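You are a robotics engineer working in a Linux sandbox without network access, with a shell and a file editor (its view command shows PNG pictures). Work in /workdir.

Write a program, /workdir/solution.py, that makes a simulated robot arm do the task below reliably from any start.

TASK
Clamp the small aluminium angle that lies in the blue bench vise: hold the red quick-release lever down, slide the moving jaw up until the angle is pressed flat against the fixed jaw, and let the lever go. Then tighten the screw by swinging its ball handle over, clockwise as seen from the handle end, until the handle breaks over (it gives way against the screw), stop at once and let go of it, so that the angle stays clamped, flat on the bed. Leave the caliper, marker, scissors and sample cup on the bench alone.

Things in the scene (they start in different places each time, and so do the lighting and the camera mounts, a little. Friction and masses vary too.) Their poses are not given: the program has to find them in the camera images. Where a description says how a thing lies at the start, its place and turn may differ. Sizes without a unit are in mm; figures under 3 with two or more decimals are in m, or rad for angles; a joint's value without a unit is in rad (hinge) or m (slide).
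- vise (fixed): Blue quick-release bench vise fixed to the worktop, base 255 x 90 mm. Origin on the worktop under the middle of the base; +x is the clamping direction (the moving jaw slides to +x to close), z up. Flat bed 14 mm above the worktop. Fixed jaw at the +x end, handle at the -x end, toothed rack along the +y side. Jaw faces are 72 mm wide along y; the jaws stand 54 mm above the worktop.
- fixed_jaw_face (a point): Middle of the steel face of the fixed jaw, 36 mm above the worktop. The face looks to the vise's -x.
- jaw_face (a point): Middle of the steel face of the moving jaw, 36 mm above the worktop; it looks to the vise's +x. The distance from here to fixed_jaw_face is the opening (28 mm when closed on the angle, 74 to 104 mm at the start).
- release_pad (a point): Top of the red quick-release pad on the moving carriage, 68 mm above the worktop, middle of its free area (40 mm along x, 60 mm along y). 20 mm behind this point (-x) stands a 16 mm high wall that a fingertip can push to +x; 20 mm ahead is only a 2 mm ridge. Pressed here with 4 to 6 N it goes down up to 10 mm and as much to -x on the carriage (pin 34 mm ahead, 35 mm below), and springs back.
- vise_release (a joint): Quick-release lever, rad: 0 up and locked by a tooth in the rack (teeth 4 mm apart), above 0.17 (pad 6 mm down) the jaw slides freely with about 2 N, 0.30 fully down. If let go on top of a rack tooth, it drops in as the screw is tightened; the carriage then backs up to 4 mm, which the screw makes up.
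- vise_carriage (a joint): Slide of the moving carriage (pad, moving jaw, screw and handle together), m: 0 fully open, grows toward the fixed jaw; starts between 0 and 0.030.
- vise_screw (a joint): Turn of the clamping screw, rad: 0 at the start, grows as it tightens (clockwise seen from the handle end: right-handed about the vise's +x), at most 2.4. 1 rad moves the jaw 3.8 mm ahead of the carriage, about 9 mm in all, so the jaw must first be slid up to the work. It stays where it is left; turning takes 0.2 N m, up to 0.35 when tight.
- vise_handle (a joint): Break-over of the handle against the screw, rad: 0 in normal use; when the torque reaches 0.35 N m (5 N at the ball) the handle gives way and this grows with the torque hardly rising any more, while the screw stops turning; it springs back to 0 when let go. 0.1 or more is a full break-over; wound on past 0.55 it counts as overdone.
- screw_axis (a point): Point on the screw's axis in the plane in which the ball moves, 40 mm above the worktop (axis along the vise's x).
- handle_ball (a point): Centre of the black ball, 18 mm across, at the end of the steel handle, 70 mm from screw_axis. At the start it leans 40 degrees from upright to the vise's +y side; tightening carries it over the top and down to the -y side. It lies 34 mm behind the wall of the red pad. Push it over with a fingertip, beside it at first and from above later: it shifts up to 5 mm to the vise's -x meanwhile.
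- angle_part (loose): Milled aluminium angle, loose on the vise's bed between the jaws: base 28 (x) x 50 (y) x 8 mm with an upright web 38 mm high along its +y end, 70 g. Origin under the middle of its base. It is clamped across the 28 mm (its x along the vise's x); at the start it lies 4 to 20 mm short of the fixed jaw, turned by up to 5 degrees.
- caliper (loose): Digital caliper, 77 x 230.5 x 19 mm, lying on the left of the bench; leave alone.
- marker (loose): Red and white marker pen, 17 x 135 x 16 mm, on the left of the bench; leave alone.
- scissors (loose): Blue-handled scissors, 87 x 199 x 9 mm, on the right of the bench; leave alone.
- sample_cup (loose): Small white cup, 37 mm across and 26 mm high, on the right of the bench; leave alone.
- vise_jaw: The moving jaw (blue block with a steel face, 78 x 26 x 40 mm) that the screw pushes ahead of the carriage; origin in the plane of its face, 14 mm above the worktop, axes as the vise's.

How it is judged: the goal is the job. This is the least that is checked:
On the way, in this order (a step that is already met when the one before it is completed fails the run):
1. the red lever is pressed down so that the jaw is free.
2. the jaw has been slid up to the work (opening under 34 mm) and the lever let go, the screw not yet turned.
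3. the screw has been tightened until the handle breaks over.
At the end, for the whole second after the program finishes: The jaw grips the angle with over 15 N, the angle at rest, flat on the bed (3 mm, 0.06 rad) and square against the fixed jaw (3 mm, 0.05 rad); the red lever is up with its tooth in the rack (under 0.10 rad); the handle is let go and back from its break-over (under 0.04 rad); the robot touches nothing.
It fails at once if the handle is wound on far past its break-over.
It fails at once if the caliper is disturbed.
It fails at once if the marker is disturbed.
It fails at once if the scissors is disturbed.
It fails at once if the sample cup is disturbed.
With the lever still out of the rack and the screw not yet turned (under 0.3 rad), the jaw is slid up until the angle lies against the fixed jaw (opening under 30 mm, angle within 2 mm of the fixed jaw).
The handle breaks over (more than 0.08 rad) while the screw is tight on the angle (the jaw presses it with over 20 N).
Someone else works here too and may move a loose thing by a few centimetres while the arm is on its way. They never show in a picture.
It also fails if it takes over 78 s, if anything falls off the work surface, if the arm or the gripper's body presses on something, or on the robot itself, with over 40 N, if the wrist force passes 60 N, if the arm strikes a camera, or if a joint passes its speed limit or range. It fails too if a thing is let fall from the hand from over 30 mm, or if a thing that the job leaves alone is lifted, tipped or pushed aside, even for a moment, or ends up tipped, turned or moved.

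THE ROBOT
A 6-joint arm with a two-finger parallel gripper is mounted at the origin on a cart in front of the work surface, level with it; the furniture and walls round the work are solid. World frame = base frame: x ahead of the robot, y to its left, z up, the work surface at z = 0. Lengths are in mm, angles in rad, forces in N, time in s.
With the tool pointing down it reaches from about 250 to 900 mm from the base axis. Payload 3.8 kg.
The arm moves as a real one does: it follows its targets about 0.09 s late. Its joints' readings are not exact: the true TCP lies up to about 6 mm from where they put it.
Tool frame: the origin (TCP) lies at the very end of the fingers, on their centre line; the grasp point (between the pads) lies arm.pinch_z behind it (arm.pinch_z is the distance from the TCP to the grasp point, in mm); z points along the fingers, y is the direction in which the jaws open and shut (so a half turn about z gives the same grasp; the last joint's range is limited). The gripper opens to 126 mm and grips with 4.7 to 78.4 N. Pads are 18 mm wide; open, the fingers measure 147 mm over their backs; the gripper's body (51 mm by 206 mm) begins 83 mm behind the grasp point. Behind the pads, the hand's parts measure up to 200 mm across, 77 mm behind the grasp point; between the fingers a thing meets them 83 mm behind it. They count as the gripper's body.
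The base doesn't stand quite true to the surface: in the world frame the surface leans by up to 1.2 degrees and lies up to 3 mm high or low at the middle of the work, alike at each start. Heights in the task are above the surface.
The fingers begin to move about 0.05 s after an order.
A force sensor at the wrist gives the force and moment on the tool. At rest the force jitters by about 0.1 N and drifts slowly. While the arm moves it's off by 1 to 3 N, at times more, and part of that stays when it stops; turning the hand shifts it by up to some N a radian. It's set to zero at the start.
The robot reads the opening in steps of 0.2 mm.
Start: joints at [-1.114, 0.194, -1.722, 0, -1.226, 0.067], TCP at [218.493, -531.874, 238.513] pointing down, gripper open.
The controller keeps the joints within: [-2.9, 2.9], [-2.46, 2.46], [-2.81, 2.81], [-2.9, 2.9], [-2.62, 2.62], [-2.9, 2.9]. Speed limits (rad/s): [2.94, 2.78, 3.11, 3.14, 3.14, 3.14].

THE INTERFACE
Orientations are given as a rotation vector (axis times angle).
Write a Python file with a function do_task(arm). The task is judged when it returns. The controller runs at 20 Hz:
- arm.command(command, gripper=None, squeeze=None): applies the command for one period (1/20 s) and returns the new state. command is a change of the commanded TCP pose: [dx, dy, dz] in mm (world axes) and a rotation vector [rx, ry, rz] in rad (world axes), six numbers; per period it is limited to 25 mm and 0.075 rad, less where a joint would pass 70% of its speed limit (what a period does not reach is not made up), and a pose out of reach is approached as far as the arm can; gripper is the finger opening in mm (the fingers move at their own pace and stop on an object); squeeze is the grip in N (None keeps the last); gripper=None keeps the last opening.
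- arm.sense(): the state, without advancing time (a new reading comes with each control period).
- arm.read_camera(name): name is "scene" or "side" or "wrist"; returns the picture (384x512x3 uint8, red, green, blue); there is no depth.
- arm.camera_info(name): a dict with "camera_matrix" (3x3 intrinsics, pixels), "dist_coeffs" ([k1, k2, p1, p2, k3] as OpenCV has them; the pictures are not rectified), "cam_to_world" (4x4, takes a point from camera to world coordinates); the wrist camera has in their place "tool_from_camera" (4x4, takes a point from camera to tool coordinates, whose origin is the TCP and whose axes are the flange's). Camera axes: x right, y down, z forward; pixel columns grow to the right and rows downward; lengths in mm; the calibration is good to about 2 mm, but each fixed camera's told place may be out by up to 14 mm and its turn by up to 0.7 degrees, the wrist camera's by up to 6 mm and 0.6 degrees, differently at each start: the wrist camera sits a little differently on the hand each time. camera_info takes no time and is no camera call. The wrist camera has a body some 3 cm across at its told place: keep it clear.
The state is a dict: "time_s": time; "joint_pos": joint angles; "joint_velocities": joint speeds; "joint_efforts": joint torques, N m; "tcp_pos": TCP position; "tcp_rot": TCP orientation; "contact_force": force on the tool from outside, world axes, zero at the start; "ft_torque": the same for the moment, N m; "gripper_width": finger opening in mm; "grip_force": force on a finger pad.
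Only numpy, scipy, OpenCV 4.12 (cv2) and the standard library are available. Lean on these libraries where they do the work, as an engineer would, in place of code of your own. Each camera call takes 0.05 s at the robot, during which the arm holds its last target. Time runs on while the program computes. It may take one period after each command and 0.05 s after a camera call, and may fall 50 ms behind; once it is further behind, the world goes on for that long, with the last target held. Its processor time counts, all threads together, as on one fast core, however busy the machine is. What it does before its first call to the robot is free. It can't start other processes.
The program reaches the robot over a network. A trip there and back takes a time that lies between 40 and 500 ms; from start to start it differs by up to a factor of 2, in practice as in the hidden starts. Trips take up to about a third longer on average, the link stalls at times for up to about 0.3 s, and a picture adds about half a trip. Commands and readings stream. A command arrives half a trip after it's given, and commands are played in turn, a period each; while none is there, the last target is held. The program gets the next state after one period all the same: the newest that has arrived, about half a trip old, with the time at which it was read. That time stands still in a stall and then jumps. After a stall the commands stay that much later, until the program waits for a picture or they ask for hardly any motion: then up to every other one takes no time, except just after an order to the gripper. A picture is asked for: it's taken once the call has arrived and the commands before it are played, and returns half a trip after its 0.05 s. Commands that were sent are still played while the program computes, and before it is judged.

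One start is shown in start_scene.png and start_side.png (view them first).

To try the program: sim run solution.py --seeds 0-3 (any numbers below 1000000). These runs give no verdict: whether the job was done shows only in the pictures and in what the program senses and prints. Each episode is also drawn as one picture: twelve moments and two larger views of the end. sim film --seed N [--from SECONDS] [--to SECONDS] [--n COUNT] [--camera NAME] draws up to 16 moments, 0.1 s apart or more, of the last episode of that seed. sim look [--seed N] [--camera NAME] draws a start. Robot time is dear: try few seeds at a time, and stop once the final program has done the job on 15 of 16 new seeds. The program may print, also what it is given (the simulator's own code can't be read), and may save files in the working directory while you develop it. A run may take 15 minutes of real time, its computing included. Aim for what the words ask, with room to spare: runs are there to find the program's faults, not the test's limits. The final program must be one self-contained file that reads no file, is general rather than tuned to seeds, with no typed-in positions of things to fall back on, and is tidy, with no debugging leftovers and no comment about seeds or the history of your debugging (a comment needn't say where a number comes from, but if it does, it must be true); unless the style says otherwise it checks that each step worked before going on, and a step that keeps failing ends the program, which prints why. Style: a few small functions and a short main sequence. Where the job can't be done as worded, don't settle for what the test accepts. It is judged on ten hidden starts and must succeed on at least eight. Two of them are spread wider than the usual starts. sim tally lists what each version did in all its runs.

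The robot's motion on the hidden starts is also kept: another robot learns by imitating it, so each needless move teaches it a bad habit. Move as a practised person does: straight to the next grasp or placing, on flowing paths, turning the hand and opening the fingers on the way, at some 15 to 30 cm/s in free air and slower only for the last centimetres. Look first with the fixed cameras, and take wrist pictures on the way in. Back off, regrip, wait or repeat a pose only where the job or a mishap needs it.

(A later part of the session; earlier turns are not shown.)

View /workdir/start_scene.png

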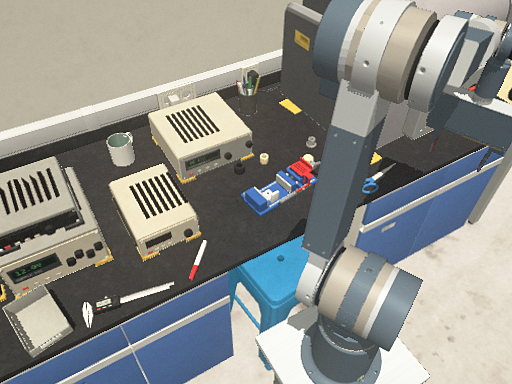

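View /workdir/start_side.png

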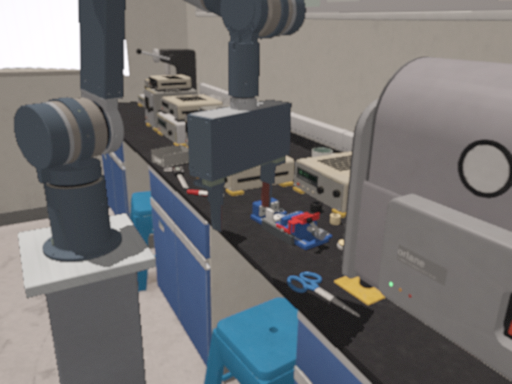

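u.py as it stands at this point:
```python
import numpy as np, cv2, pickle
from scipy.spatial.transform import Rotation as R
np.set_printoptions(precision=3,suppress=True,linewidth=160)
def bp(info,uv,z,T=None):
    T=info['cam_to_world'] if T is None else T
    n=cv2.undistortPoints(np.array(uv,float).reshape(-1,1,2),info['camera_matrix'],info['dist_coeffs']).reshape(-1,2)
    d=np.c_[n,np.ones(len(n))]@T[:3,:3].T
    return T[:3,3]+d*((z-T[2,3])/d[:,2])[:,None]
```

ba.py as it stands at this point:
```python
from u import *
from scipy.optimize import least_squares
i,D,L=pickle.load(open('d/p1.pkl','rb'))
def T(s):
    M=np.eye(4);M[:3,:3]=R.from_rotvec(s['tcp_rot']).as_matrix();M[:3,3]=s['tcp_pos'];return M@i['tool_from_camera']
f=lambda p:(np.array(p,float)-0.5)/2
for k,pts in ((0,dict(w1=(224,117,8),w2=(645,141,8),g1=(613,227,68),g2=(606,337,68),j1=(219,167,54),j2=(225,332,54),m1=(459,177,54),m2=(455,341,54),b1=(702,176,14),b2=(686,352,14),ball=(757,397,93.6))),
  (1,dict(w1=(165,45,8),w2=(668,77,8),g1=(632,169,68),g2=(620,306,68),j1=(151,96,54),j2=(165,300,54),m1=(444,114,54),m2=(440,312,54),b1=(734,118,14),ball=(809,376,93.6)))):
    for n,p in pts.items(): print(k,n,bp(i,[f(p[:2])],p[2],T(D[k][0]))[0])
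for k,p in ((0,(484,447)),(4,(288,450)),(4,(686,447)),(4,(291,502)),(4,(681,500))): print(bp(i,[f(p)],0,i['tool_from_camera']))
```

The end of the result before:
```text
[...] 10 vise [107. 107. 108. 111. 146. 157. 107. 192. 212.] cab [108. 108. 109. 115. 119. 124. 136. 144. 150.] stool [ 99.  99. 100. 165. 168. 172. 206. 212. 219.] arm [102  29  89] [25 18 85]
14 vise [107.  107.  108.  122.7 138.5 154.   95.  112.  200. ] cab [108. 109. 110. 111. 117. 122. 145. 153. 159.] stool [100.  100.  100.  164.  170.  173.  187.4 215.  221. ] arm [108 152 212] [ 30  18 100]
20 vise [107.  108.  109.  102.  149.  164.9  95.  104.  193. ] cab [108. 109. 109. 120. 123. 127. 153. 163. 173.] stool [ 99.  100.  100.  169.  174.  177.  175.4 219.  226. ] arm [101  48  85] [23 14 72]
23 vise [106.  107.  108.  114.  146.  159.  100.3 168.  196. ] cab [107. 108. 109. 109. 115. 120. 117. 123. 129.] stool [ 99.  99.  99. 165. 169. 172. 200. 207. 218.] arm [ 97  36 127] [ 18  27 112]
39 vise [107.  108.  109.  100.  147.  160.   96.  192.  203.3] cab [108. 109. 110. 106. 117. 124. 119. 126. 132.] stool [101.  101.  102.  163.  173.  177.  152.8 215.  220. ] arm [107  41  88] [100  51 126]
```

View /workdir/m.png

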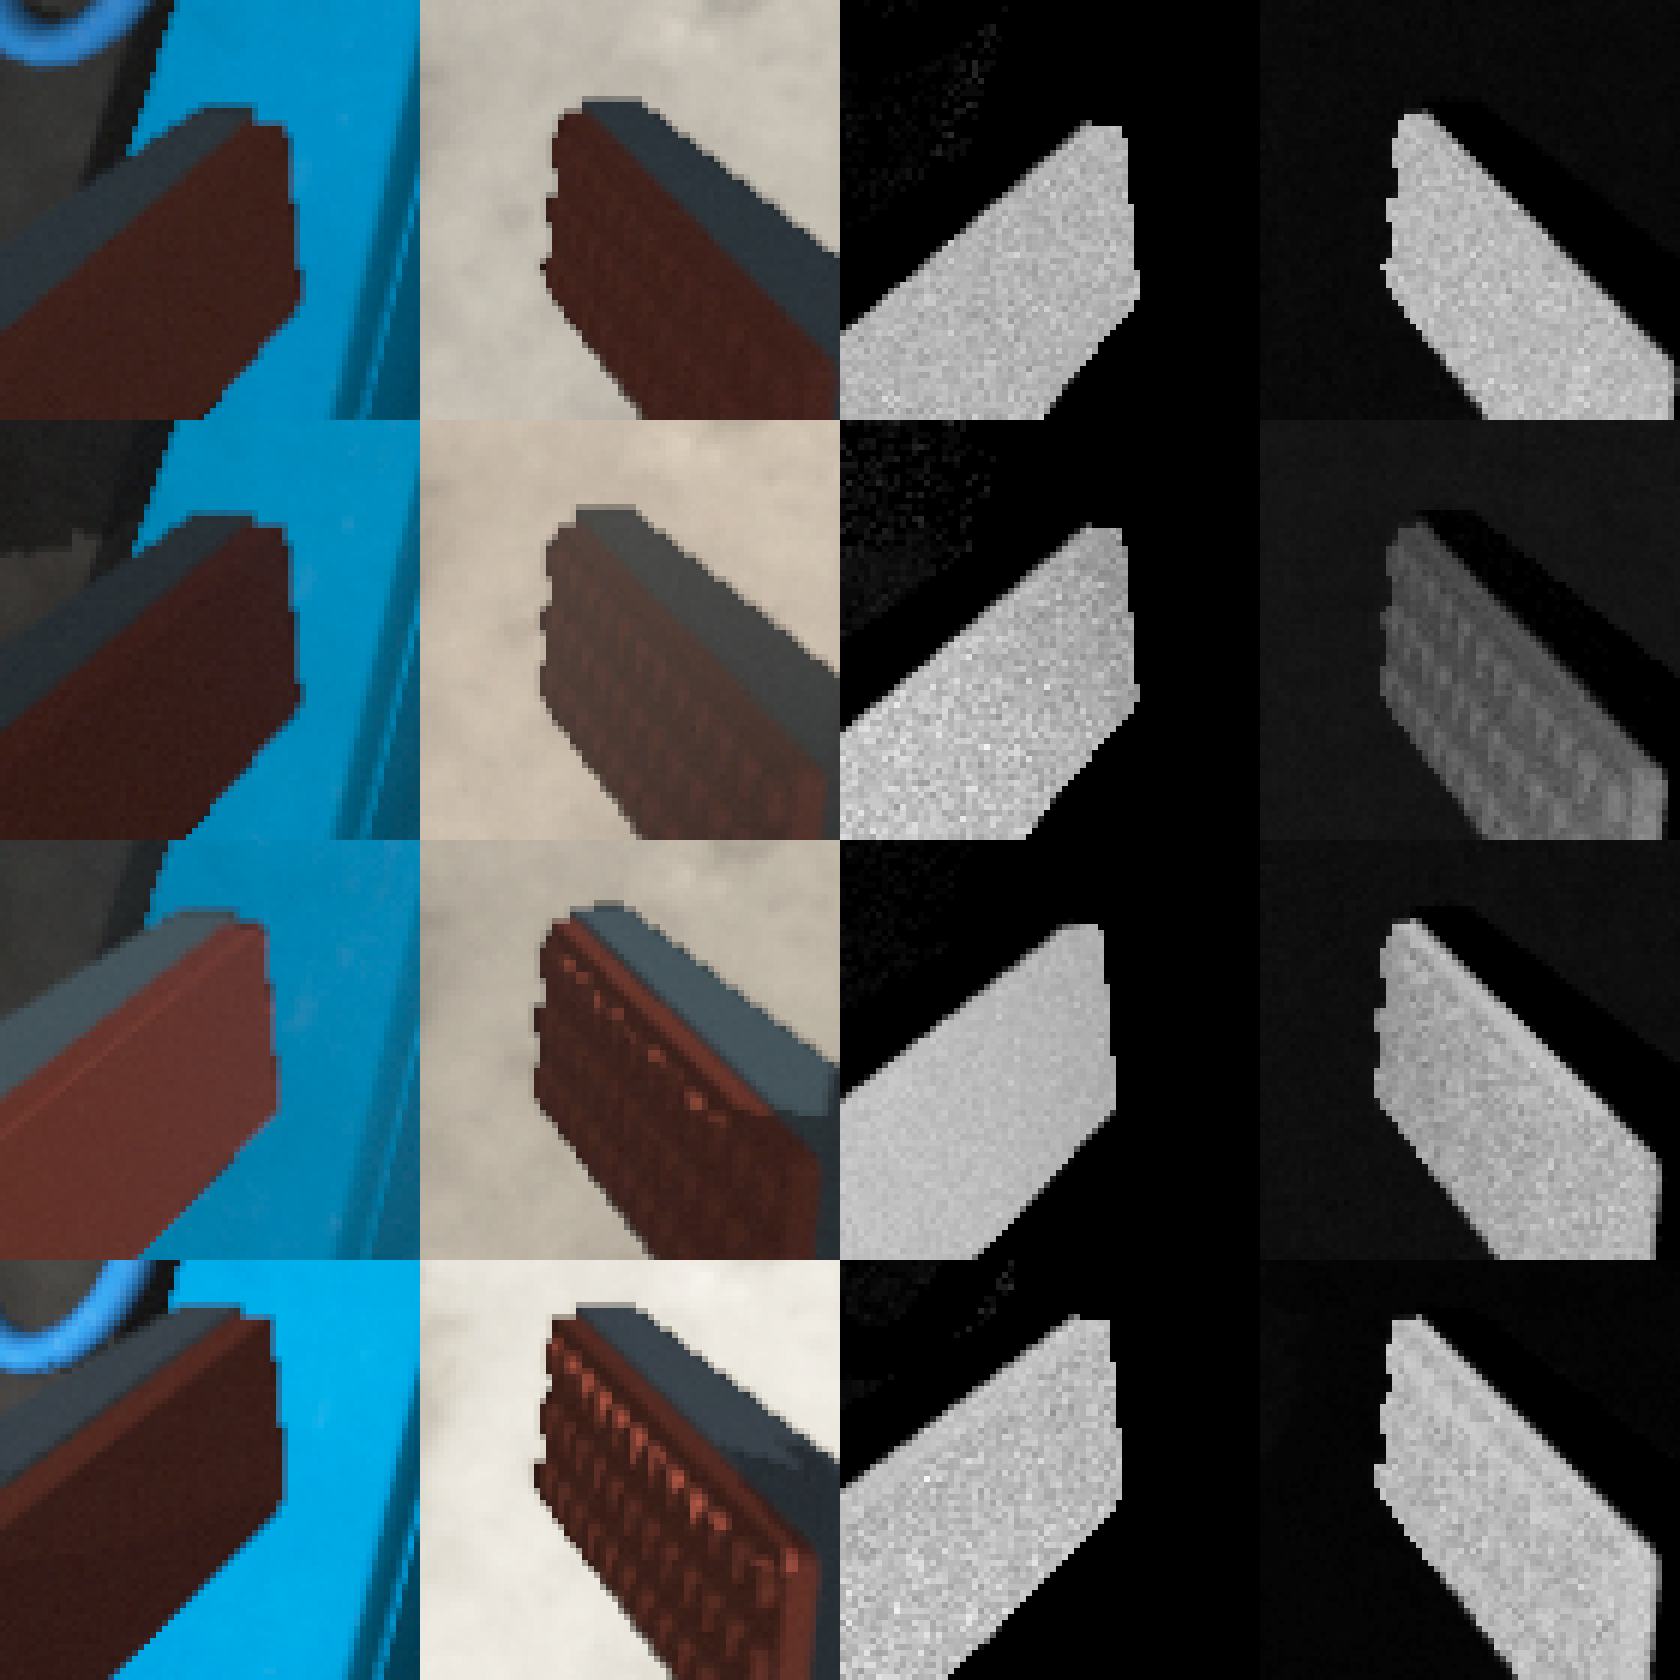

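```bash
cd /workdir; cat > vis.py <<'E'
"""Clamp the angle in the quick-release vise: slide the jaw up, then tighten until the handle breaks over."""
import cv2
import numpy as np
from scipy.ndimage import gaussian_filter1d, map_coordinates
from scipy.optimize import least_squares
from scipy.spatial.transform import Rotation

cv2.setNumThreads(1)

# ---- The vise in its own frame (mm). Moving parts are given from the face of the moving jaw.
FIXED_FACE = 85.0
PAD_X, PAD_Z = -72.0, 68.0
BLUE, RED, STEEL = range(3)

# Rough solids, in the order they are drawn: colour, moves with the jaw, ranges in x, y and z.
SOLIDS = [
    (BLUE, 0, (-127.5, 127.5), (-45, 45), (0, 14)),
    (BLUE, 0, (86, 120), (-70, -45), (0, 8)),
    (BLUE, 0, (-116, -82), (-70, -45), (0, 8)),
    (BLUE, 1, (-90, -42), (-30, 30), (14, 54)),
    (BLUE, 1, (-26, -6), (-39, 39), (14, 54)),
    (STEEL, 1, (-6, 0), (-36, 36), (24, 54)),
    (STEEL, 0, (85, 91), (-36, 36), (24, 54)),
    (BLUE, 0, (91, 125), (-39, 39), (14, 54)),
    (RED, 1, (-96, -49), (-26, 34), (64, 68)),
    (RED, 1, (-97, -93), (-26, 34), (68, 84)),
    (RED, 1, (-82, -62), (34, 56), (64, 68)),
]

# Level colour edges, with the colour on their left: colour, moves with the jaw, start, end, height.
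EDGES = [
    (BLUE, 0, (-40, -45), (70, -45), 13),
    (BLUE, 0, (70, 45), (20, 45), 13),
    (BLUE, 0, (-127.5, -22), (-127.5, -41), 13),
    (BLUE, 0, (125, -34), (125, 34), 53),
    (BLUE, 0, (121, 39), (96, 39), 53),
    (BLUE, 0, (91, 32), (91, -32), 54),
    (BLUE, 0, (90, -70), (116, -70), 7),
    (BLUE, 0, (-112, -70), (-86, -70), 7),
    (BLUE, 0, (-116, -49), (-116, -66), 7),
    (BLUE, 1, (-6, -32), (-6, 32), 54),
    (RED, 1, (-49, -22), (-49, 30), 69),
    (RED, 1, (-88, -26), (-54, -26), 68),
    (RED, 1, (-97, 30), (-97, -22), 84),
    (RED, 1, (-65, 56), (-79, 56), 68),
]

# Middle of the tip edge of a finger pad's top, in the tool frame
PAD_TIP_X, PAD_TIP_Z = 7.5, -1.5


class Failure(Exception):
    """A step did not work; the message says why."""


def pose(position, rotvec):
    matrix = np.eye(4)
    matrix[:3, :3] = Rotation.from_rotvec(rotvec).as_matrix()
    matrix[:3, 3] = position
    return matrix


def apply(matrix, points):
    return np.asarray(points, float) @ matrix[:3, :3].T + matrix[:3, 3]


class View:
    """A picture, its blueness and redness (which shadows hardly change), and the camera that took it."""

    def __init__(self, image, info, camera_pose):
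        self.image, self.pose = image, camera_pose
        self.lens = np.asarray(info["camera_matrix"], float), np.asarray(info["dist_coeffs"], float)
        r, g, b = cv2.split(image.astype(np.float32) + 4)
        self.tint = {BLUE: np.maximum((b - r) / (b + r), 0), RED: np.maximum((r - g) / (r + g), 0)}

    def project(self, points):
        local = apply(np.linalg.inv(self.pose), points)
        return cv2.projectPoints(local, np.zeros(3), np.zeros(3), *self.lens)[0][:, 0]

    def on_level(self, pixel, z):
        ray = self.pose[:3, :3] @ np.append(cv2.undistortPoints(np.array([[pixel]], float), *self.lens), 1)
        return self.pose[:3, 3] + ray * (z - self.pose[2, 3]) / ray[2]

    def colours(self):
        """Masks of the vise's blue and red, as two channels."""
        hue, saturation, value = cv2.split(cv2.cvtColor(self.image, cv2.COLOR_RGB2HSV))
        blue = (hue > 102) & (hue < 116) & (saturation > 95) & (value > 55)
        red = (self.tint[RED] > 0.33) & (value > 75)
        return np.dstack([blue, red]).astype(np.float32)


def draw_vise(view, vise, jaw, scale):
    """The blue and red masks the vise would give, cropped, and the crop's corner in the scaled picture."""
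    corners = [[(x + moves * jaw, y, z) for x in xs for y in ys for z in zs] for _, moves, xs, ys, zs in SOLIDS]
    pixels = (view.project(apply(vise, np.reshape(corners, (-1, 3)))) + 0.5) * scale - 0.5
    corner = np.floor(pixels.min(0)) - 4
    width, height = (pixels.max(0) - corner + 5).astype(int)
    masks = np.zeros((height, width, 2), np.float32)
    for solid, outline in zip(SOLIDS, (pixels - corner).round().astype(np.int32).reshape(-1, 8, 2)):
        cv2.fillConvexPoly(masks, cv2.convexHull(outline), (int(solid[0] == BLUE), int(solid[0] == RED)))
    return masks, corner


def match_vise(view, masks, centre, headings, jaws, scale, reach):
    """Slide drawings of the vise up to `reach` pixels over the masks. Returns score, centre, heading and jaw."""
    border = 300
    small = cv2.resize(masks, None, fx=scale, fy=scale, interpolation=cv2.INTER_AREA)
    small = cv2.copyMakeBorder(small, *[border] * 4, cv2.BORDER_CONSTANT, value=0)
    reach, found = int(reach * scale), []
    for heading in headings:
        for jaw in jaws:
            drawing, corner = draw_vise(view, pose(centre, [0, 0, heading]), jaw, scale)
            u, v = corner.astype(int) + border - reach
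            window = small[v:v + drawing.shape[0] + 2 * reach, u:u + drawing.shape[1] + 2 * reach]
            scores = cv2.matchTemplate(window, drawing - np.float32([0.35, 0.1]), cv2.TM_CCORR)
            _, score, _, place = cv2.minMaxLoc(scores)
            found.append((score / (0.65 * drawing.sum()), (np.array(place) - reach) / scale, heading, jaw))
    score, shift, heading, jaw = max(found, key=lambda item: item[0])
    lift = np.array([0, 0, 35.0])
    return score, view.on_level(view.project([centre + lift])[0] + shift, lift[2]) - lift, heading, jaw


def spot_vise(view):
    """Rough centre and heading of the vise in the scene camera, where the arm may hide its handle end."""
    masks = view.colours()
    patches = cv2.morphologyEx(masks[..., BLUE].astype(np.uint8), cv2.MORPH_CLOSE, np.ones((5, 5)))
    _, _, stats, middles = cv2.connectedComponentsWithStats(patches)
    found = []
    for area, middle in zip(stats[1:, cv2.CC_STAT_AREA], middles[1:]):
        if 200 < area < 2500:
            found.append(match_vise(view, masks, view.on_level(middle, 25) - [0, 0, 25],
                                    np.radians(np.arange(40, 141, 10)), [FIXED_FACE - 89], 1, 24))
    if not found:
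        raise Failure("the scene camera does not show the vise")
    _, centre, heading, jaw = max(found, key=lambda item: item[0])
    print([round(f[0],2) for f in found])
    return match_vise(view, masks, centre, heading + np.radians(np.arange(-6, 7, 2)), [jaw], 1, 6)[1:3]


def edge_points():
    """Points along EDGES: colour, moves with the jaw, place, and direction towards the colour."""
    rows = []
    for k,(colour, moves, start, end, z) in enumerate(EDGES):
        along = np.subtract(end, start) / np.hypot(*np.subtract(end, start))
        rows += [(colour, moves, (*point, z), (-along[1], along[0], 0),k) for point in np.linspace(start, end, 10)]
    return [np.array(column) for column in zip(*rows)]


def find_edges(view, colours, pixels, normals, reach):
    """How far along each normal its colour begins (pixels), and whether there is a clear edge."""
    steps = np.arange(-reach - 2, reach + 2.1, 0.25)
    u, v = np.moveaxis(pixels[:, None] + steps[:, None] * normals[:, None], 2, 0)
    blue, red = (map_coordinates(view.tint[colour], [v, u], order=1, cval=np.nan) for colour in (BLUE, RED))
    profiles = np.where(colours[:, None] == BLUE, blue, red)
    slope = 4 * gaussian_filter1d(np.nan_to_num(profiles), 3, axis=1, order=1)[:, 8:-8]
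    best = np.argmax(slope * (1 - 0.5 * (steps[8:-8] / reach) ** 2), axis=1)
    return steps[8:-8][best], (slope[np.arange(len(best)), best] > 0.05) & np.isfinite(profiles).all(1)
E
cat > t1.py <<'E'
from u import *
from vis import *
import time
D=pickle.load(open('d/p0.pkl','rb')); info=D['scene'][0]
r=[]
for s in range(48):
    im=cv2.imread(f'looks/scene_{s}.png'); t=time.process_time()
    v=View(im[...,::-1].copy(),info,info['cam_to_world']); c,h=spot_vise(v); print(s,c,np.degrees(h),time.process_time()-t)
    big=cv2.resize(im[130:260,180:360],None,fx=1.5,fy=1.5)
    for P in ([(91,-39,54),(125,-39,54),(125,39,54),(91,39,54)],[(-127,-45,14),(127,-45,14),(127,45,14),(-127,45,14)]):
        cv2.polylines(big,[((v.project(apply(pose(c,[0,0,h]),P))-[180,130])*1.5).round().astype('i4')],True,(0,255,0))
    r.append(big)
cv2.imwrite('m.png',np.vstack([np.hstack(r[i*6:i*6+6]) for i in range(8)]))
E
python3 t1.py | paste - -
```

View /workdir/m.png

```text
[np.float32(0.68)]	0 [547.775 -47.723   0.   ] 80.0 0.09352971899999996
[np.float32(0.29), np.float32(0.69)]	1 [471.18  -79.724   0.   ] 98.0 0.06725290299999998
[np.float32(0.6)]	2 [562.317 -83.919   0.   ] 74.0 0.04102866500000002
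[np.float32(0.32), np.float32(0.68)]	3 [444.196 -98.276   0.   ] 86.0 0.06785195099999997
[np.float32(0.59)]	4 [ 499.778 -109.034    0.   ] 74.0 0.03628542000000001
[np.float32(0.32), np.float32(0.65)]	5 [ 389.454 -121.729    0.   ] 82.0 0.06025312500000002
[np.float32(0.55)]	6 [ 424.115 -136.865    0.   ] 82.0 0.04158827899999995
[np.float32(0.32), np.float32(0.65)]	7 [467.354 -40.129   0.   ] 78.0 0.06245020000000001
[np.float32(0.34), np.float32(0.55)]	8 [490.348 -60.319   0.   ] 92.0 0.06671270500000004
[np.float32(0.63)]	9 [493.499 -37.495   0.   ] 96.0 0.043086726999999936
[np.float32(0.32), np.float32(0.5)]	10 [ 445.611 -197.576    0.   ] 75.99999999999999 0.08150640300000012
[np.float32(0.57)]	11 [ 408.128 -179.994    0.   ] 94.0 0.03844669399999989
[np.float32(0.62)]	12 [ 541.756 -113.724    0.   ] 78.0 0.04655328599999997
[np.float32(0.67)]	13 [ 518.676 -166.579    0.   ] 80.0 0.04738334299999991
[np.float32(0.29), np.float32(0.38)]	14 [ 376.71  -228.022    0.   ] 98.0 0.06221800799999988
[np.float32(0.32), np.float32(0.6)]	15 [548.324 -92.155   0.   ] 72.0 0.057300195999999914
[np.float32(0.35), np.float32(0.64)]	16 [463.351 -45.153   0.   ] 82.0 0.05725775199999994
[np.float32(0.3), np.float32(0.64)]	17 [458.613 -93.16    0.   ] 84.0 0.07047218900000018
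[np.float32(0.31), np.float32(0.52)]	18 [488.498 -61.115   0.   ] 74.0 0.06978706599999995
[np.float32(0.32), np.float32(0.65)]	19 [502.689 -50.819   0.   ] 72.0 0.05618042000000001
[np.float32(0.66)]	20 [404.301 -88.414   0.   ] 94.0 0.037237728999999664
[np.float32(0.29), np.float32(0.63)]	21 [492.879 -52.103   0.   ] 74.0 0.055323178000000084
[np.float32(0.32), np.float32(0.64)]	22 [440.841 -75.419   0.   ] 90.0 0.06678938999999984
[np.float32(0.3), np.float32(0.68)]	23 [509.367 -92.018   0.   ] 90.0 0.08771698599999977
[np.float32(0.31), np.float32(0.62)]	24 [491.249 -52.948   0.   ] 88.0 0.08435723900000003
[np.float32(0.31), np.float32(0.69)]	25 [491.98  -68.038   0.   ] 90.0 0.059375104999999984
[np.float32(0.69)]	26 [529.055 -53.492   0.   ] 100.0 0.036657578999999885
[np.float32(0.58)]	27 [ 539.648 -149.52     0.   ] 96.0 0.0411846210000002
[np.float32(0.57), np.float32(0.23)]	28 [543.345 -76.918   0.   ] 74.0 0.0738315759999999
[np.float32(0.61)]	29 [421.54  -59.446   0.   ] 90.0 0.04022243800000025
[np.float32(0.47)]	30 [ 420.607 -172.057    0.   ] 92.0 0.03907114700000003
[np.float32(0.29), np.float32(0.61), np.float32(0.29)]	31 [ 509.751 -137.852    0.   ] 86.0 0.08212741999999995
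[np.float32(0.6)]	32 [ 399.959 -105.483    0.   ] 82.0 0.03947418199999975
[np.float32(0.56), np.float32(0.24)]	33 [ 445.125 -163.675    0.   ] 80.0 0.0656202239999999
[np.float32(0.3), np.float32(0.57)]	34 [517.781 -50.098   0.   ] 88.0 0.059889452999999815
[np.float32(0.68)]	35 [ 549.119 -147.762    0.   ] 102.0 0.03838153199999983
[np.float32(0.29), np.float32(0.63)]	36 [460.328 -60.429   0.   ] 74.0 0.05822847899999983
[np.float32(0.32), np.float32(0.64), np.float32(0.17)]	37 [ 418.526 -128.778    0.   ] 92.0 0.08882444900000008
[np.float32(0.65)]	38 [496.024 -83.346   0.   ] 92.0 0.04431943699999996
[np.float32(0.65)]	39 [ 559.191 -118.821    0.   ] 80.0 0.04425557099999988
[np.float32(0.63)]	40 [ 476.763 -122.133    0.   ] 75.99999999999999 0.04869963799999999
[np.float32(0.32), np.float32(0.56)]	41 [ 440.632 -135.836    0.   ] 92.0 0.06968100299999991
[np.float32(0.7)]	42 [ 443.84  -124.649    0.   ] 92.0 0.04744215099999982
[np.float32(0.29), np.float32(0.59)]	43 [ 481.9   -106.199    0.   ] 94.0 0.07397656500000016
[np.float32(0.32), np.float32(0.66)]	44 [507.76  -48.797   0.   ] 92.0 0.07520572299999984
[np.float32(0.65)]	45 [ 466.312 -153.702    0.   ] 92.0 0.042533177000000144
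[np.float32(0.58)]	46 [ 447.948 -214.217    0.   ] 75.99999999999999 0.04307668700000011
[np.float32(0.53)]	47 [521.234 -67.741   0.   ] 75.99999999999999 0.045139704000000336
```

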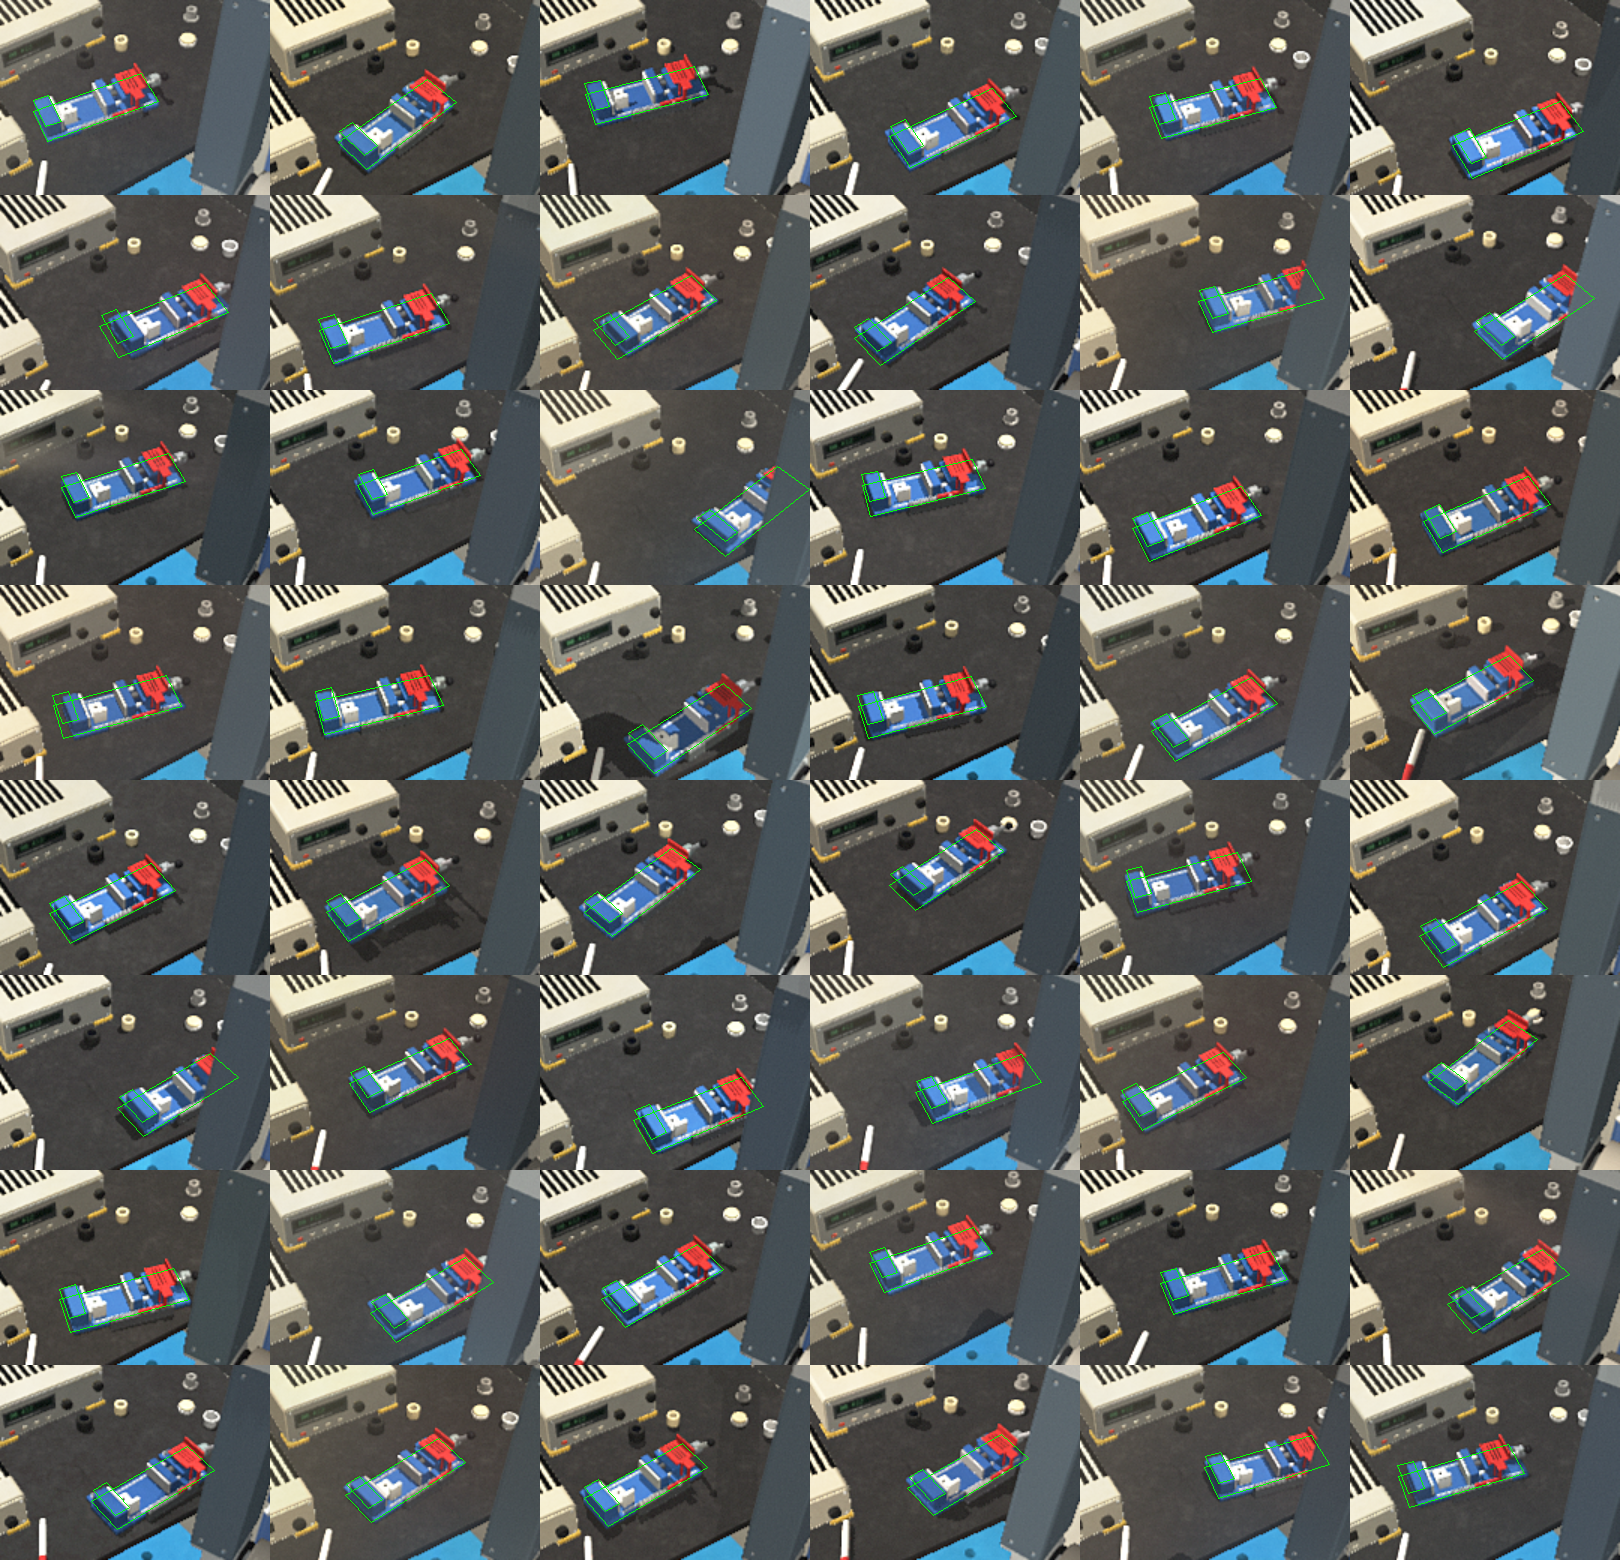

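```bash
cd /workdir; cat > ba.py <<'E'
from u import *
from vis import *
i,D,L=pickle.load(open('d/p1.pkl','rb'))
col,mov,pts,nrm,eid=edge_points(); n=len(EDGES)
tool=[pose(s['tcp_pos'],s['tcp_rot']) for s,_ in D]
V=[View(im,i,T@i['tool_from_camera']) for (s,im),T in zip(D,tool)]
# params: vise6, jaw, handeye6, per view 6, offs n, dz n
x=np.zeros(13+6*7+2*n); x[:7]=[562,-47.3,0,0,0,np.radians(80.3),-7]
def setup(x):
    for k,v in enumerate(V): d=x[13+6*k:19+6*k]; v.pose=tool[k]@pose(d[:3],d[3:])@pose(x[7:10],[0,0,0])@i['tool_from_camera']@pose([0,0,0],x[10:13])
    P=pts+mov[:,None]*[x[6],0,0]+nrm*x[55:55+n][eid,None]+x[55+n:][eid,None]*[0,0,1]
    T=pose(x[:3],[0,0,x[5]])@pose([0,0,0],[x[3],x[4],0])
    return apply(T,P),apply(T,P+nrm)
skip={4:[1,4,10,12],5:[0,1,2,4,13,11,6,7],6:[1,3,4,5,10,12,9,0,6,7],3:[2,8],2:[]}
sz=np.array([1.5,1.5,1.5,.01,1.5,.01,2,2,2,.01,1,.01,.5,1]); so=np.array([.2,.2,1,1,.3,3,3,3,3,3,3,3,3,3.]); so[2]=.01;so[9]=.01
for reach in (10,6,4,3,2,2):
    P,Q=setup(x); M=[]
    for k,v in enumerate(V):
        p=v.project(P); N=v.project(Q)-p; N/=np.linalg.norm(N,axis=1)[:,None]
        d,ok=find_edges(v,col,p,N,reach); ok&=~np.isin(eid,skip.get(k,[])); ok&=p[:,1]<280
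        M.append((p+d[:,None]*N,N,ok))
    def res(x):
        P,_=setup(x)
        return np.concatenate([((v.project(P)-m)*N).sum(1)[ok]/0.7 for v,(m,N,ok) in zip(V,M)]+[x[7:10]/5,x[10:13]/.008,(x[13:55].reshape(7,6)/([.7]*3+[.002]*3)).ravel(),x[55:55+n]/so,x[55+n:]/sz])
    x=least_squares(res,x,loss='soft_l1',x_scale='jac').x
print(x[:7],np.degrees(x[3:6]),'handeye',x[7:10],np.degrees(x[10:13]));print(x[13:55].reshape(7,6))
for k in range(n): print(EDGES[k],'%.2f %.2f'%(x[55+k],x[55+n+k]))
P,_=setup(x); r=[]
for v,(m,N,ok) in zip(V,M):
    print(ok.sum(),np.median(abs(((v.project(P)-m)*N).sum(1)[ok])))
    im=cv2.resize(v.image[:300,:,::-1],None,fx=2,fy=2)
    for p,o in zip(v.project(P),ok): cv2.circle(im,tuple((p*2+.5).round().astype(int)),2,(0,255,0) if o else (0,255,255),-1)
    r.append(im)
r.append(r[0]*0);cv2.imwrite('m.png',np.vstack([np.hstack(r[j:j+2]) for j in (0,2,4,6)]))
# ball triangulation
T=np.linalg.inv(pose(x[:3],[0,0,x[5]])@pose([0,0,0],[x[3],x[4],0]))
def tri(obs,p0):
    s=least_squares(lambda p:np.concatenate([V[k].project([p])[0]-(np.array(q)-.5)/2 for k,q in obs.items()]),p0); return apply(T,s.x),s.fun
print('ball',tri({0:(757,397),1:(809,376),2:(598,421),4:(727,402),6:(596,317)},[500,-170,90]))
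print('groove',tri({0:(613,227),1:(632,169),2:(416,199),3:(895,136),4:(559,181),5:(550,402),6:(398,401)},[500,-170,90]))
v=V[0]; v.pose=pose(x[7:10],[0,0,0])@i['tool_from_camera']@pose([0,0,0],x[10:13])
for z in (0,-2,-4): print([v.on_level((np.array(p)-.5)/2,z) for p in ((288,450),(686,447),(291,502),(681,500),(270,446),(703,443))])
E
python3 ba.py
```

View /workdir/m.png

```text
[562.739 -50.583  -1.778  -0.     -0.017   1.398  -4.466] [-0.002 -0.955 80.109] handeye [-0.303  0.223  3.476] [0.09  0.231 0.497]
[[-0.472  0.33   0.312 -0.001  0.    -0.   ]
 [-0.054 -0.15   0.068 -0.001  0.    -0.002]
 [ 0.25  -0.754 -0.345  0.     0.001  0.   ]
 [ 0.256  1.906 -0.323  0.    -0.001  0.001]
 [-0.114 -0.235  0.013  0.    -0.    -0.001]
 [ 0.007  0.063 -0.119  0.001 -0.     0.   ]
 [ 0.069 -0.133  0.506  0.     0.     0.001]]
(0, 0, (-40, -45), (70, -45), 13) -0.07 -3.51
(0, 0, (70, 45), (20, 45), 13) -0.00 0.16
(0, 0, (-127.5, -22), (-127.5, -41), 13) -0.00 -1.88
(0, 0, (125, -34), (125, 34), 53) -0.45 0.00
(0, 0, (121, 39), (96, 39), 53) -0.06 0.06
(0, 0, (91, 32), (91, -32), 54) 0.57 -0.00
(0, 0, (90, -70), (116, -70), 7) -0.89 0.03
(0, 0, (-112, -70), (-86, -70), 7) -0.85 -1.39
(0, 0, (-116, -49), (-116, -66), 7) 0.96 1.84
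(0, 1, (-6, -32), (-6, 32), 54) -0.00 -0.00
(1, 1, (-49, -22), (-49, 30), 69) -0.60 -0.93
(1, 1, (-88, -26), (-54, -26), 68) 0.75 0.00
(1, 1, (-97, 30), (-97, -22), 84) -0.10 0.55
(1, 1, (-65, 56), (-79, 56), 68) -1.16 0.96
140 0.014700809262426718
140 0.021271458023873847
100 0.011787593452082867
110 0.2276684429921615
53 0.040131628091697784
56 0.0191858935477633
40 0.23420989349566912
ball (array([-134.936,   45.099,   96.796]), array([ 0.085, -0.118,  0.021,  0.265, -0.704,  0.237, -0.188,  1.202, -1.188, -1.078]))
groove (array([-75.782, -18.827,  71.314]), array([-0.078, -0.232, -0.146,  0.017, -1.06 , -0.155,  0.584,  0.569, -0.21 ,  0.992, -0.331, -0.29 , -1.1  , -1.729]))
[array([  4.15, -46.66,   0.  ]), array([ 4.044, 54.105,  0.   ]), array([ -9.88 , -46.893,   0.   ]), array([-10.3  ,  53.443,   0.   ]), array([  5.261, -51.083,   0.   ]), array([ 5.08 , 58.353,  0.   ])]
[array([  4.838, -46.023,  -2.   ]), array([ 4.733, 53.598, -2.   ]), array([ -9.033, -46.254,  -2.   ]), array([-9.448, 52.943, -2.   ]), array([  5.937, -50.396,  -2.   ]), array([ 5.757, 57.797, -2.   ])]
[array([  5.526, -45.386,  -4.   ]), array([ 5.422, 53.091, -4.   ]), array([ -8.186, -45.614,  -4.   ]), array([-8.596, 52.443, -4.   ]), array([  6.612, -49.709,  -4.   ]), array([ 6.435, 57.241, -4.   ])]
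```

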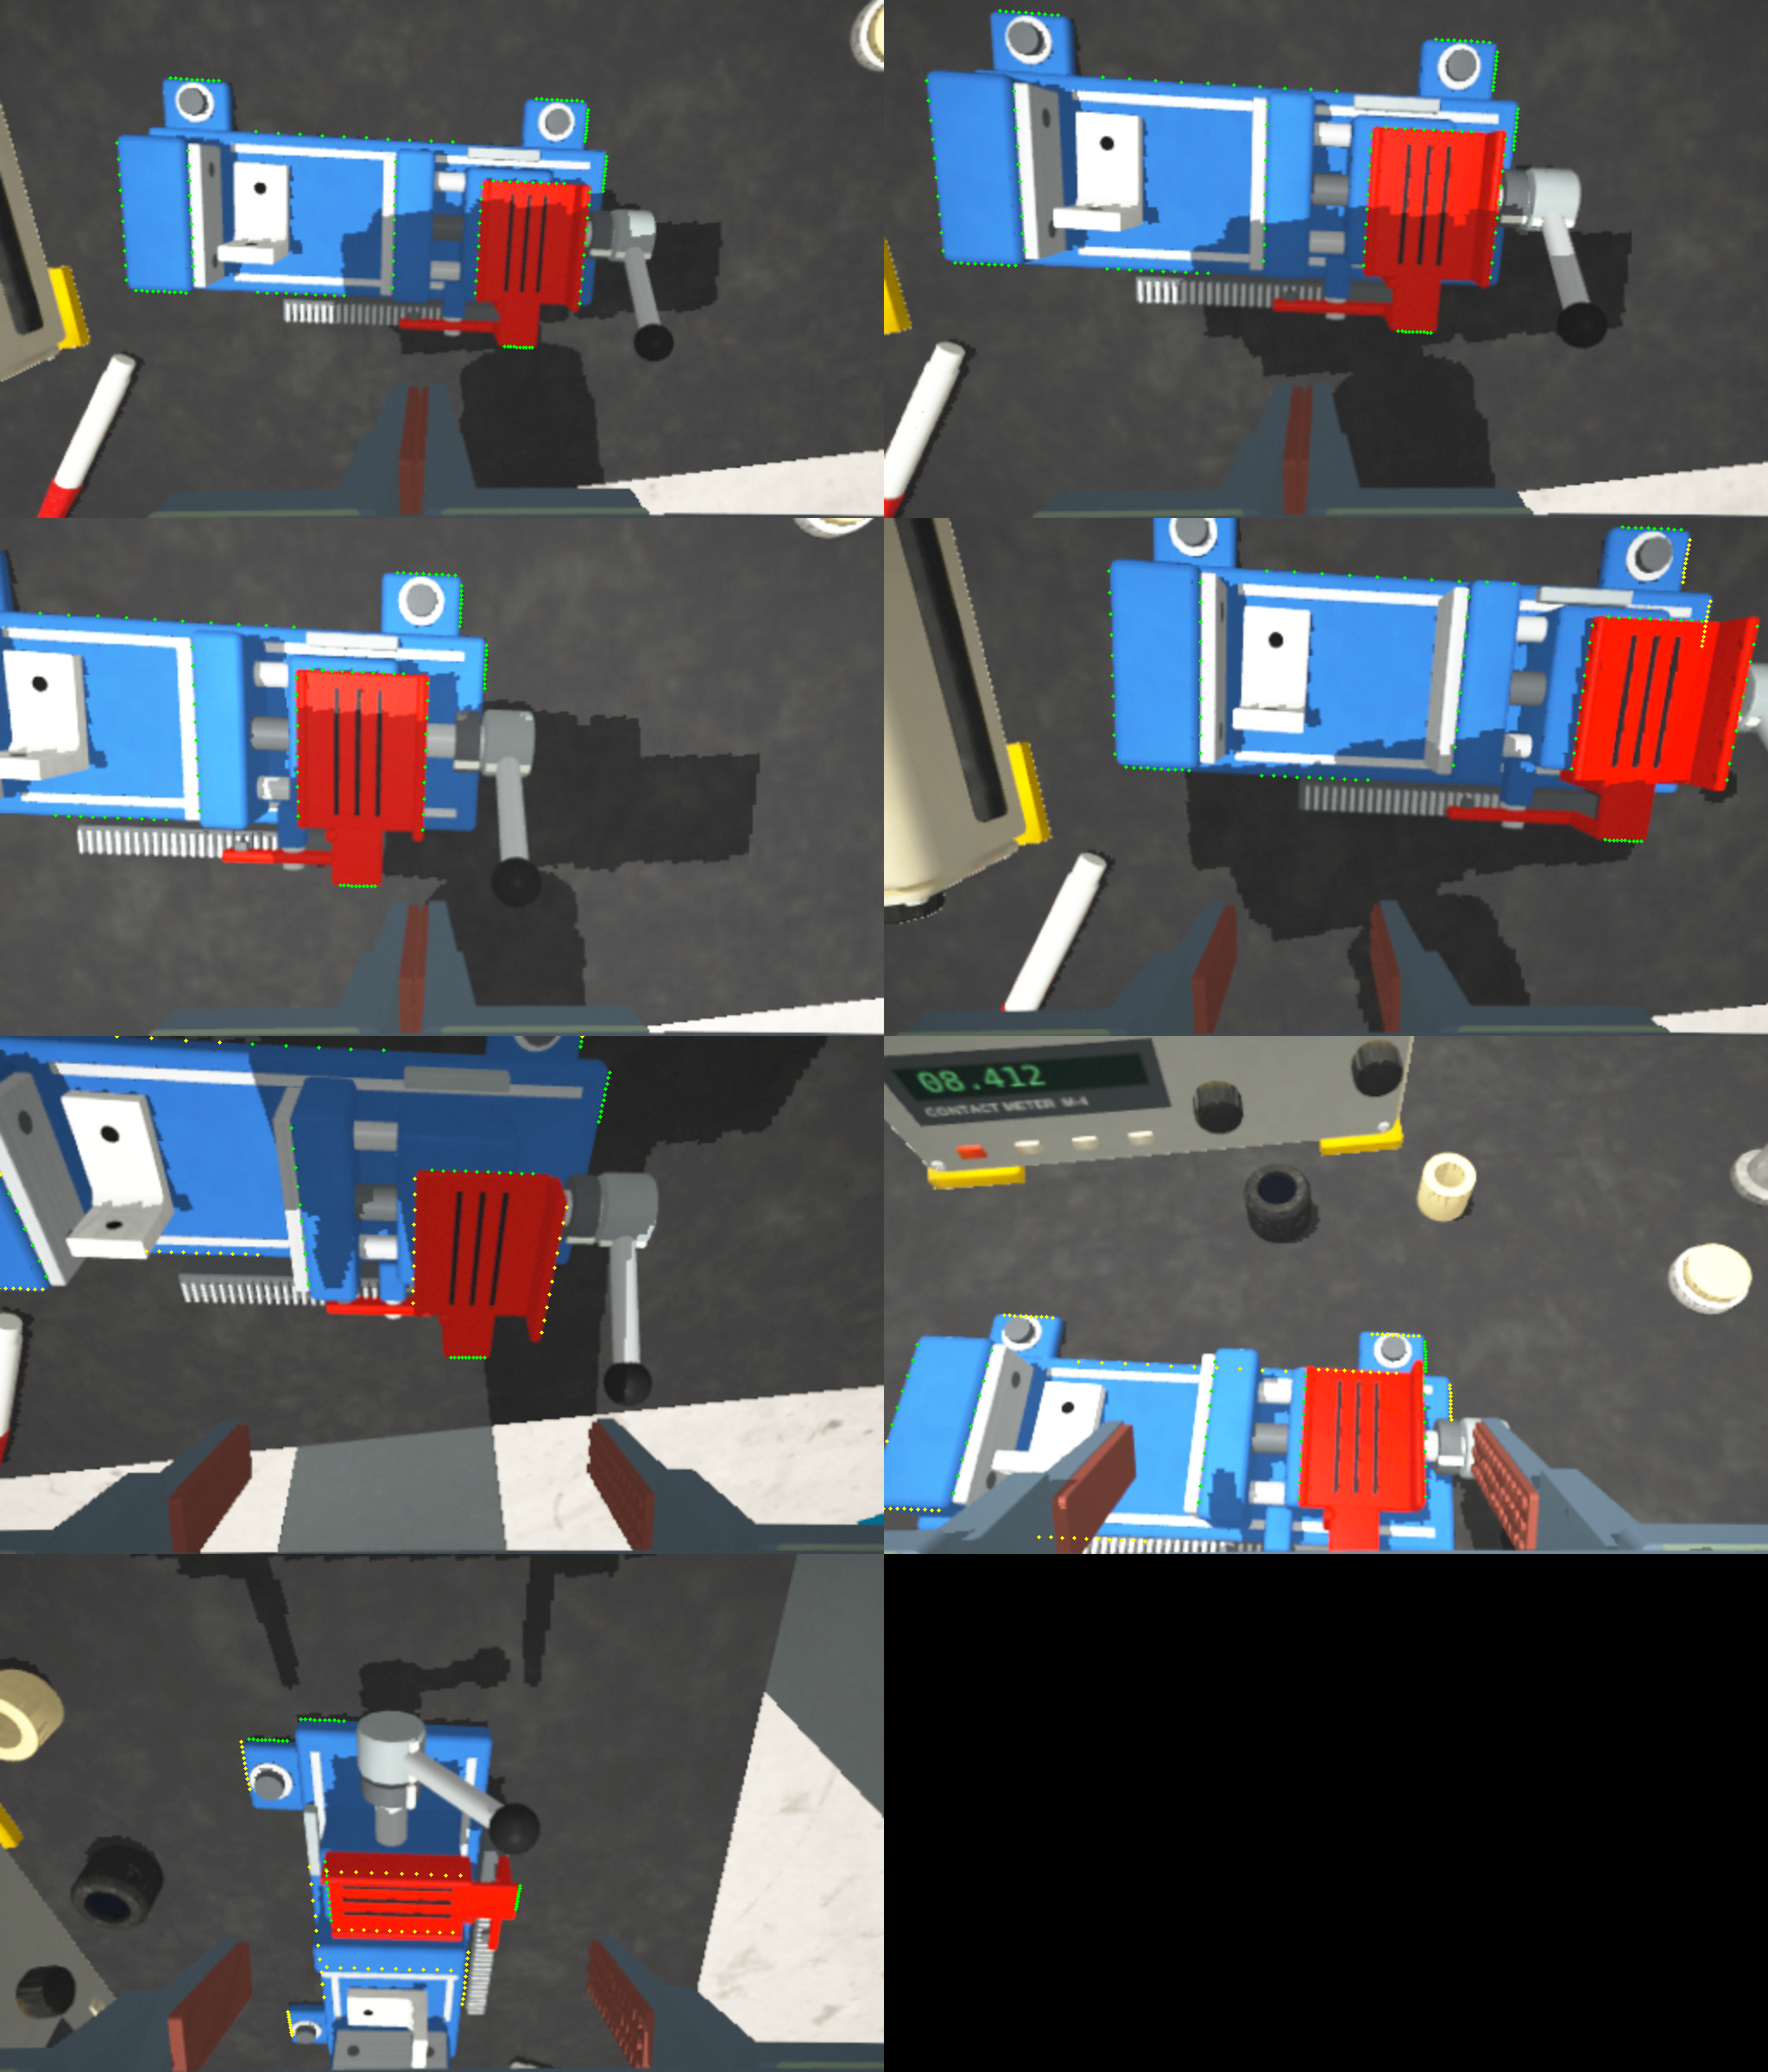

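```bash
cd /workdir; sed -i 's|(1 - 0.5 \* (steps\[8:-8\] / reach) \*\* 2)|(1 - (steps[8:-8] / 20) ** 2)|' vis.py; sed -i 's/for reach in (10,6,4,3,2,2)/for reach in (10,6,4,3,3,2,2)/' ba.py; python3 ba.py
```

```text
[562.756 -50.594  -1.708  -0.001  -0.017   1.398  -4.402] [-0.039 -0.999 80.104] handeye [-0.367  0.11   3.428] [0.103 0.253 0.496]
[[-0.497  0.332  0.322 -0.001  0.    -0.   ]
 [-0.048 -0.131  0.084 -0.001  0.    -0.002]
 [ 0.244 -0.777 -0.341  0.     0.001  0.   ]
 [ 0.265  1.962 -0.304  0.    -0.001  0.001]
 [-0.117 -0.228 -0.01   0.    -0.    -0.001]
 [ 0.015  0.047 -0.149  0.001 -0.     0.   ]
 [ 0.068 -0.141  0.524  0.     0.     0.001]]
(0, 0, (-40, -45), (70, -45), 13) -0.08 -3.71
(0, 0, (70, 45), (20, 45), 13) -0.00 0.25
(0, 0, (-127.5, -22), (-127.5, -41), 13) -0.00 -1.92
(0, 0, (125, -34), (125, 34), 53) -0.42 0.00
(0, 0, (121, 39), (96, 39), 53) -0.06 0.01
(0, 0, (91, 32), (91, -32), 54) 0.58 -0.00
(0, 0, (90, -70), (116, -70), 7) -0.80 0.03
(0, 0, (-112, -70), (-86, -70), 7) -0.90 -1.65
(0, 0, (-116, -49), (-116, -66), 7) 0.99 1.88
(0, 1, (-6, -32), (-6, 32), 54) 0.00 -0.00
(1, 1, (-49, -22), (-49, 30), 69) -0.61 -0.88
(1, 1, (-88, -26), (-54, -26), 68) 0.73 0.00
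(1, 1, (-97, 30), (-97, -22), 84) -0.08 0.68
(1, 1, (-65, 56), (-79, 56), 68) -1.09 1.10
140 0.02468678886838
140 0.024950345991208975
100 0.03707486285426465
110 0.21547344474027302
53 0.020473097342984806
56 0.039587239817921435
40 0.2431760652339684
ball (array([-134.845,   45.032,   96.906]), array([ 0.08 , -0.116,  0.01 ,  0.259, -0.651,  0.202, -0.205,  1.189, -1.146, -1.046]))
groove (array([-75.709, -18.861,  71.331]), array([-0.069, -0.225, -0.146,  0.02 , -1.01 , -0.169,  0.527,  0.576, -0.192,  0.996, -0.319, -0.332, -1.076, -1.687]))
[array([  4.115, -46.707,   0.   ]), array([ 4.006, 54.076,  0.   ]), array([ -9.915, -46.938,   0.   ]), array([-10.34 ,  53.413,   0.   ]), array([  5.226, -51.13 ,   0.   ]), array([ 5.042, 58.325,  0.   ])]
[array([  4.802, -46.071,  -2.   ]), array([ 4.695, 53.568, -2.   ]), array([ -9.069, -46.299,  -2.   ]), array([-9.488, 52.913, -2.   ]), array([  5.901, -50.444,  -2.   ]), array([ 5.719, 57.768, -2.   ])]
[array([  5.49 , -45.435,  -4.   ]), array([ 5.384, 53.06 , -4.   ]), array([ -8.222, -45.66 ,  -4.   ]), array([-8.637, 52.412, -4.   ]), array([  6.576, -49.758,  -4.   ]), array([ 6.396, 57.212, -4.   ])]
```

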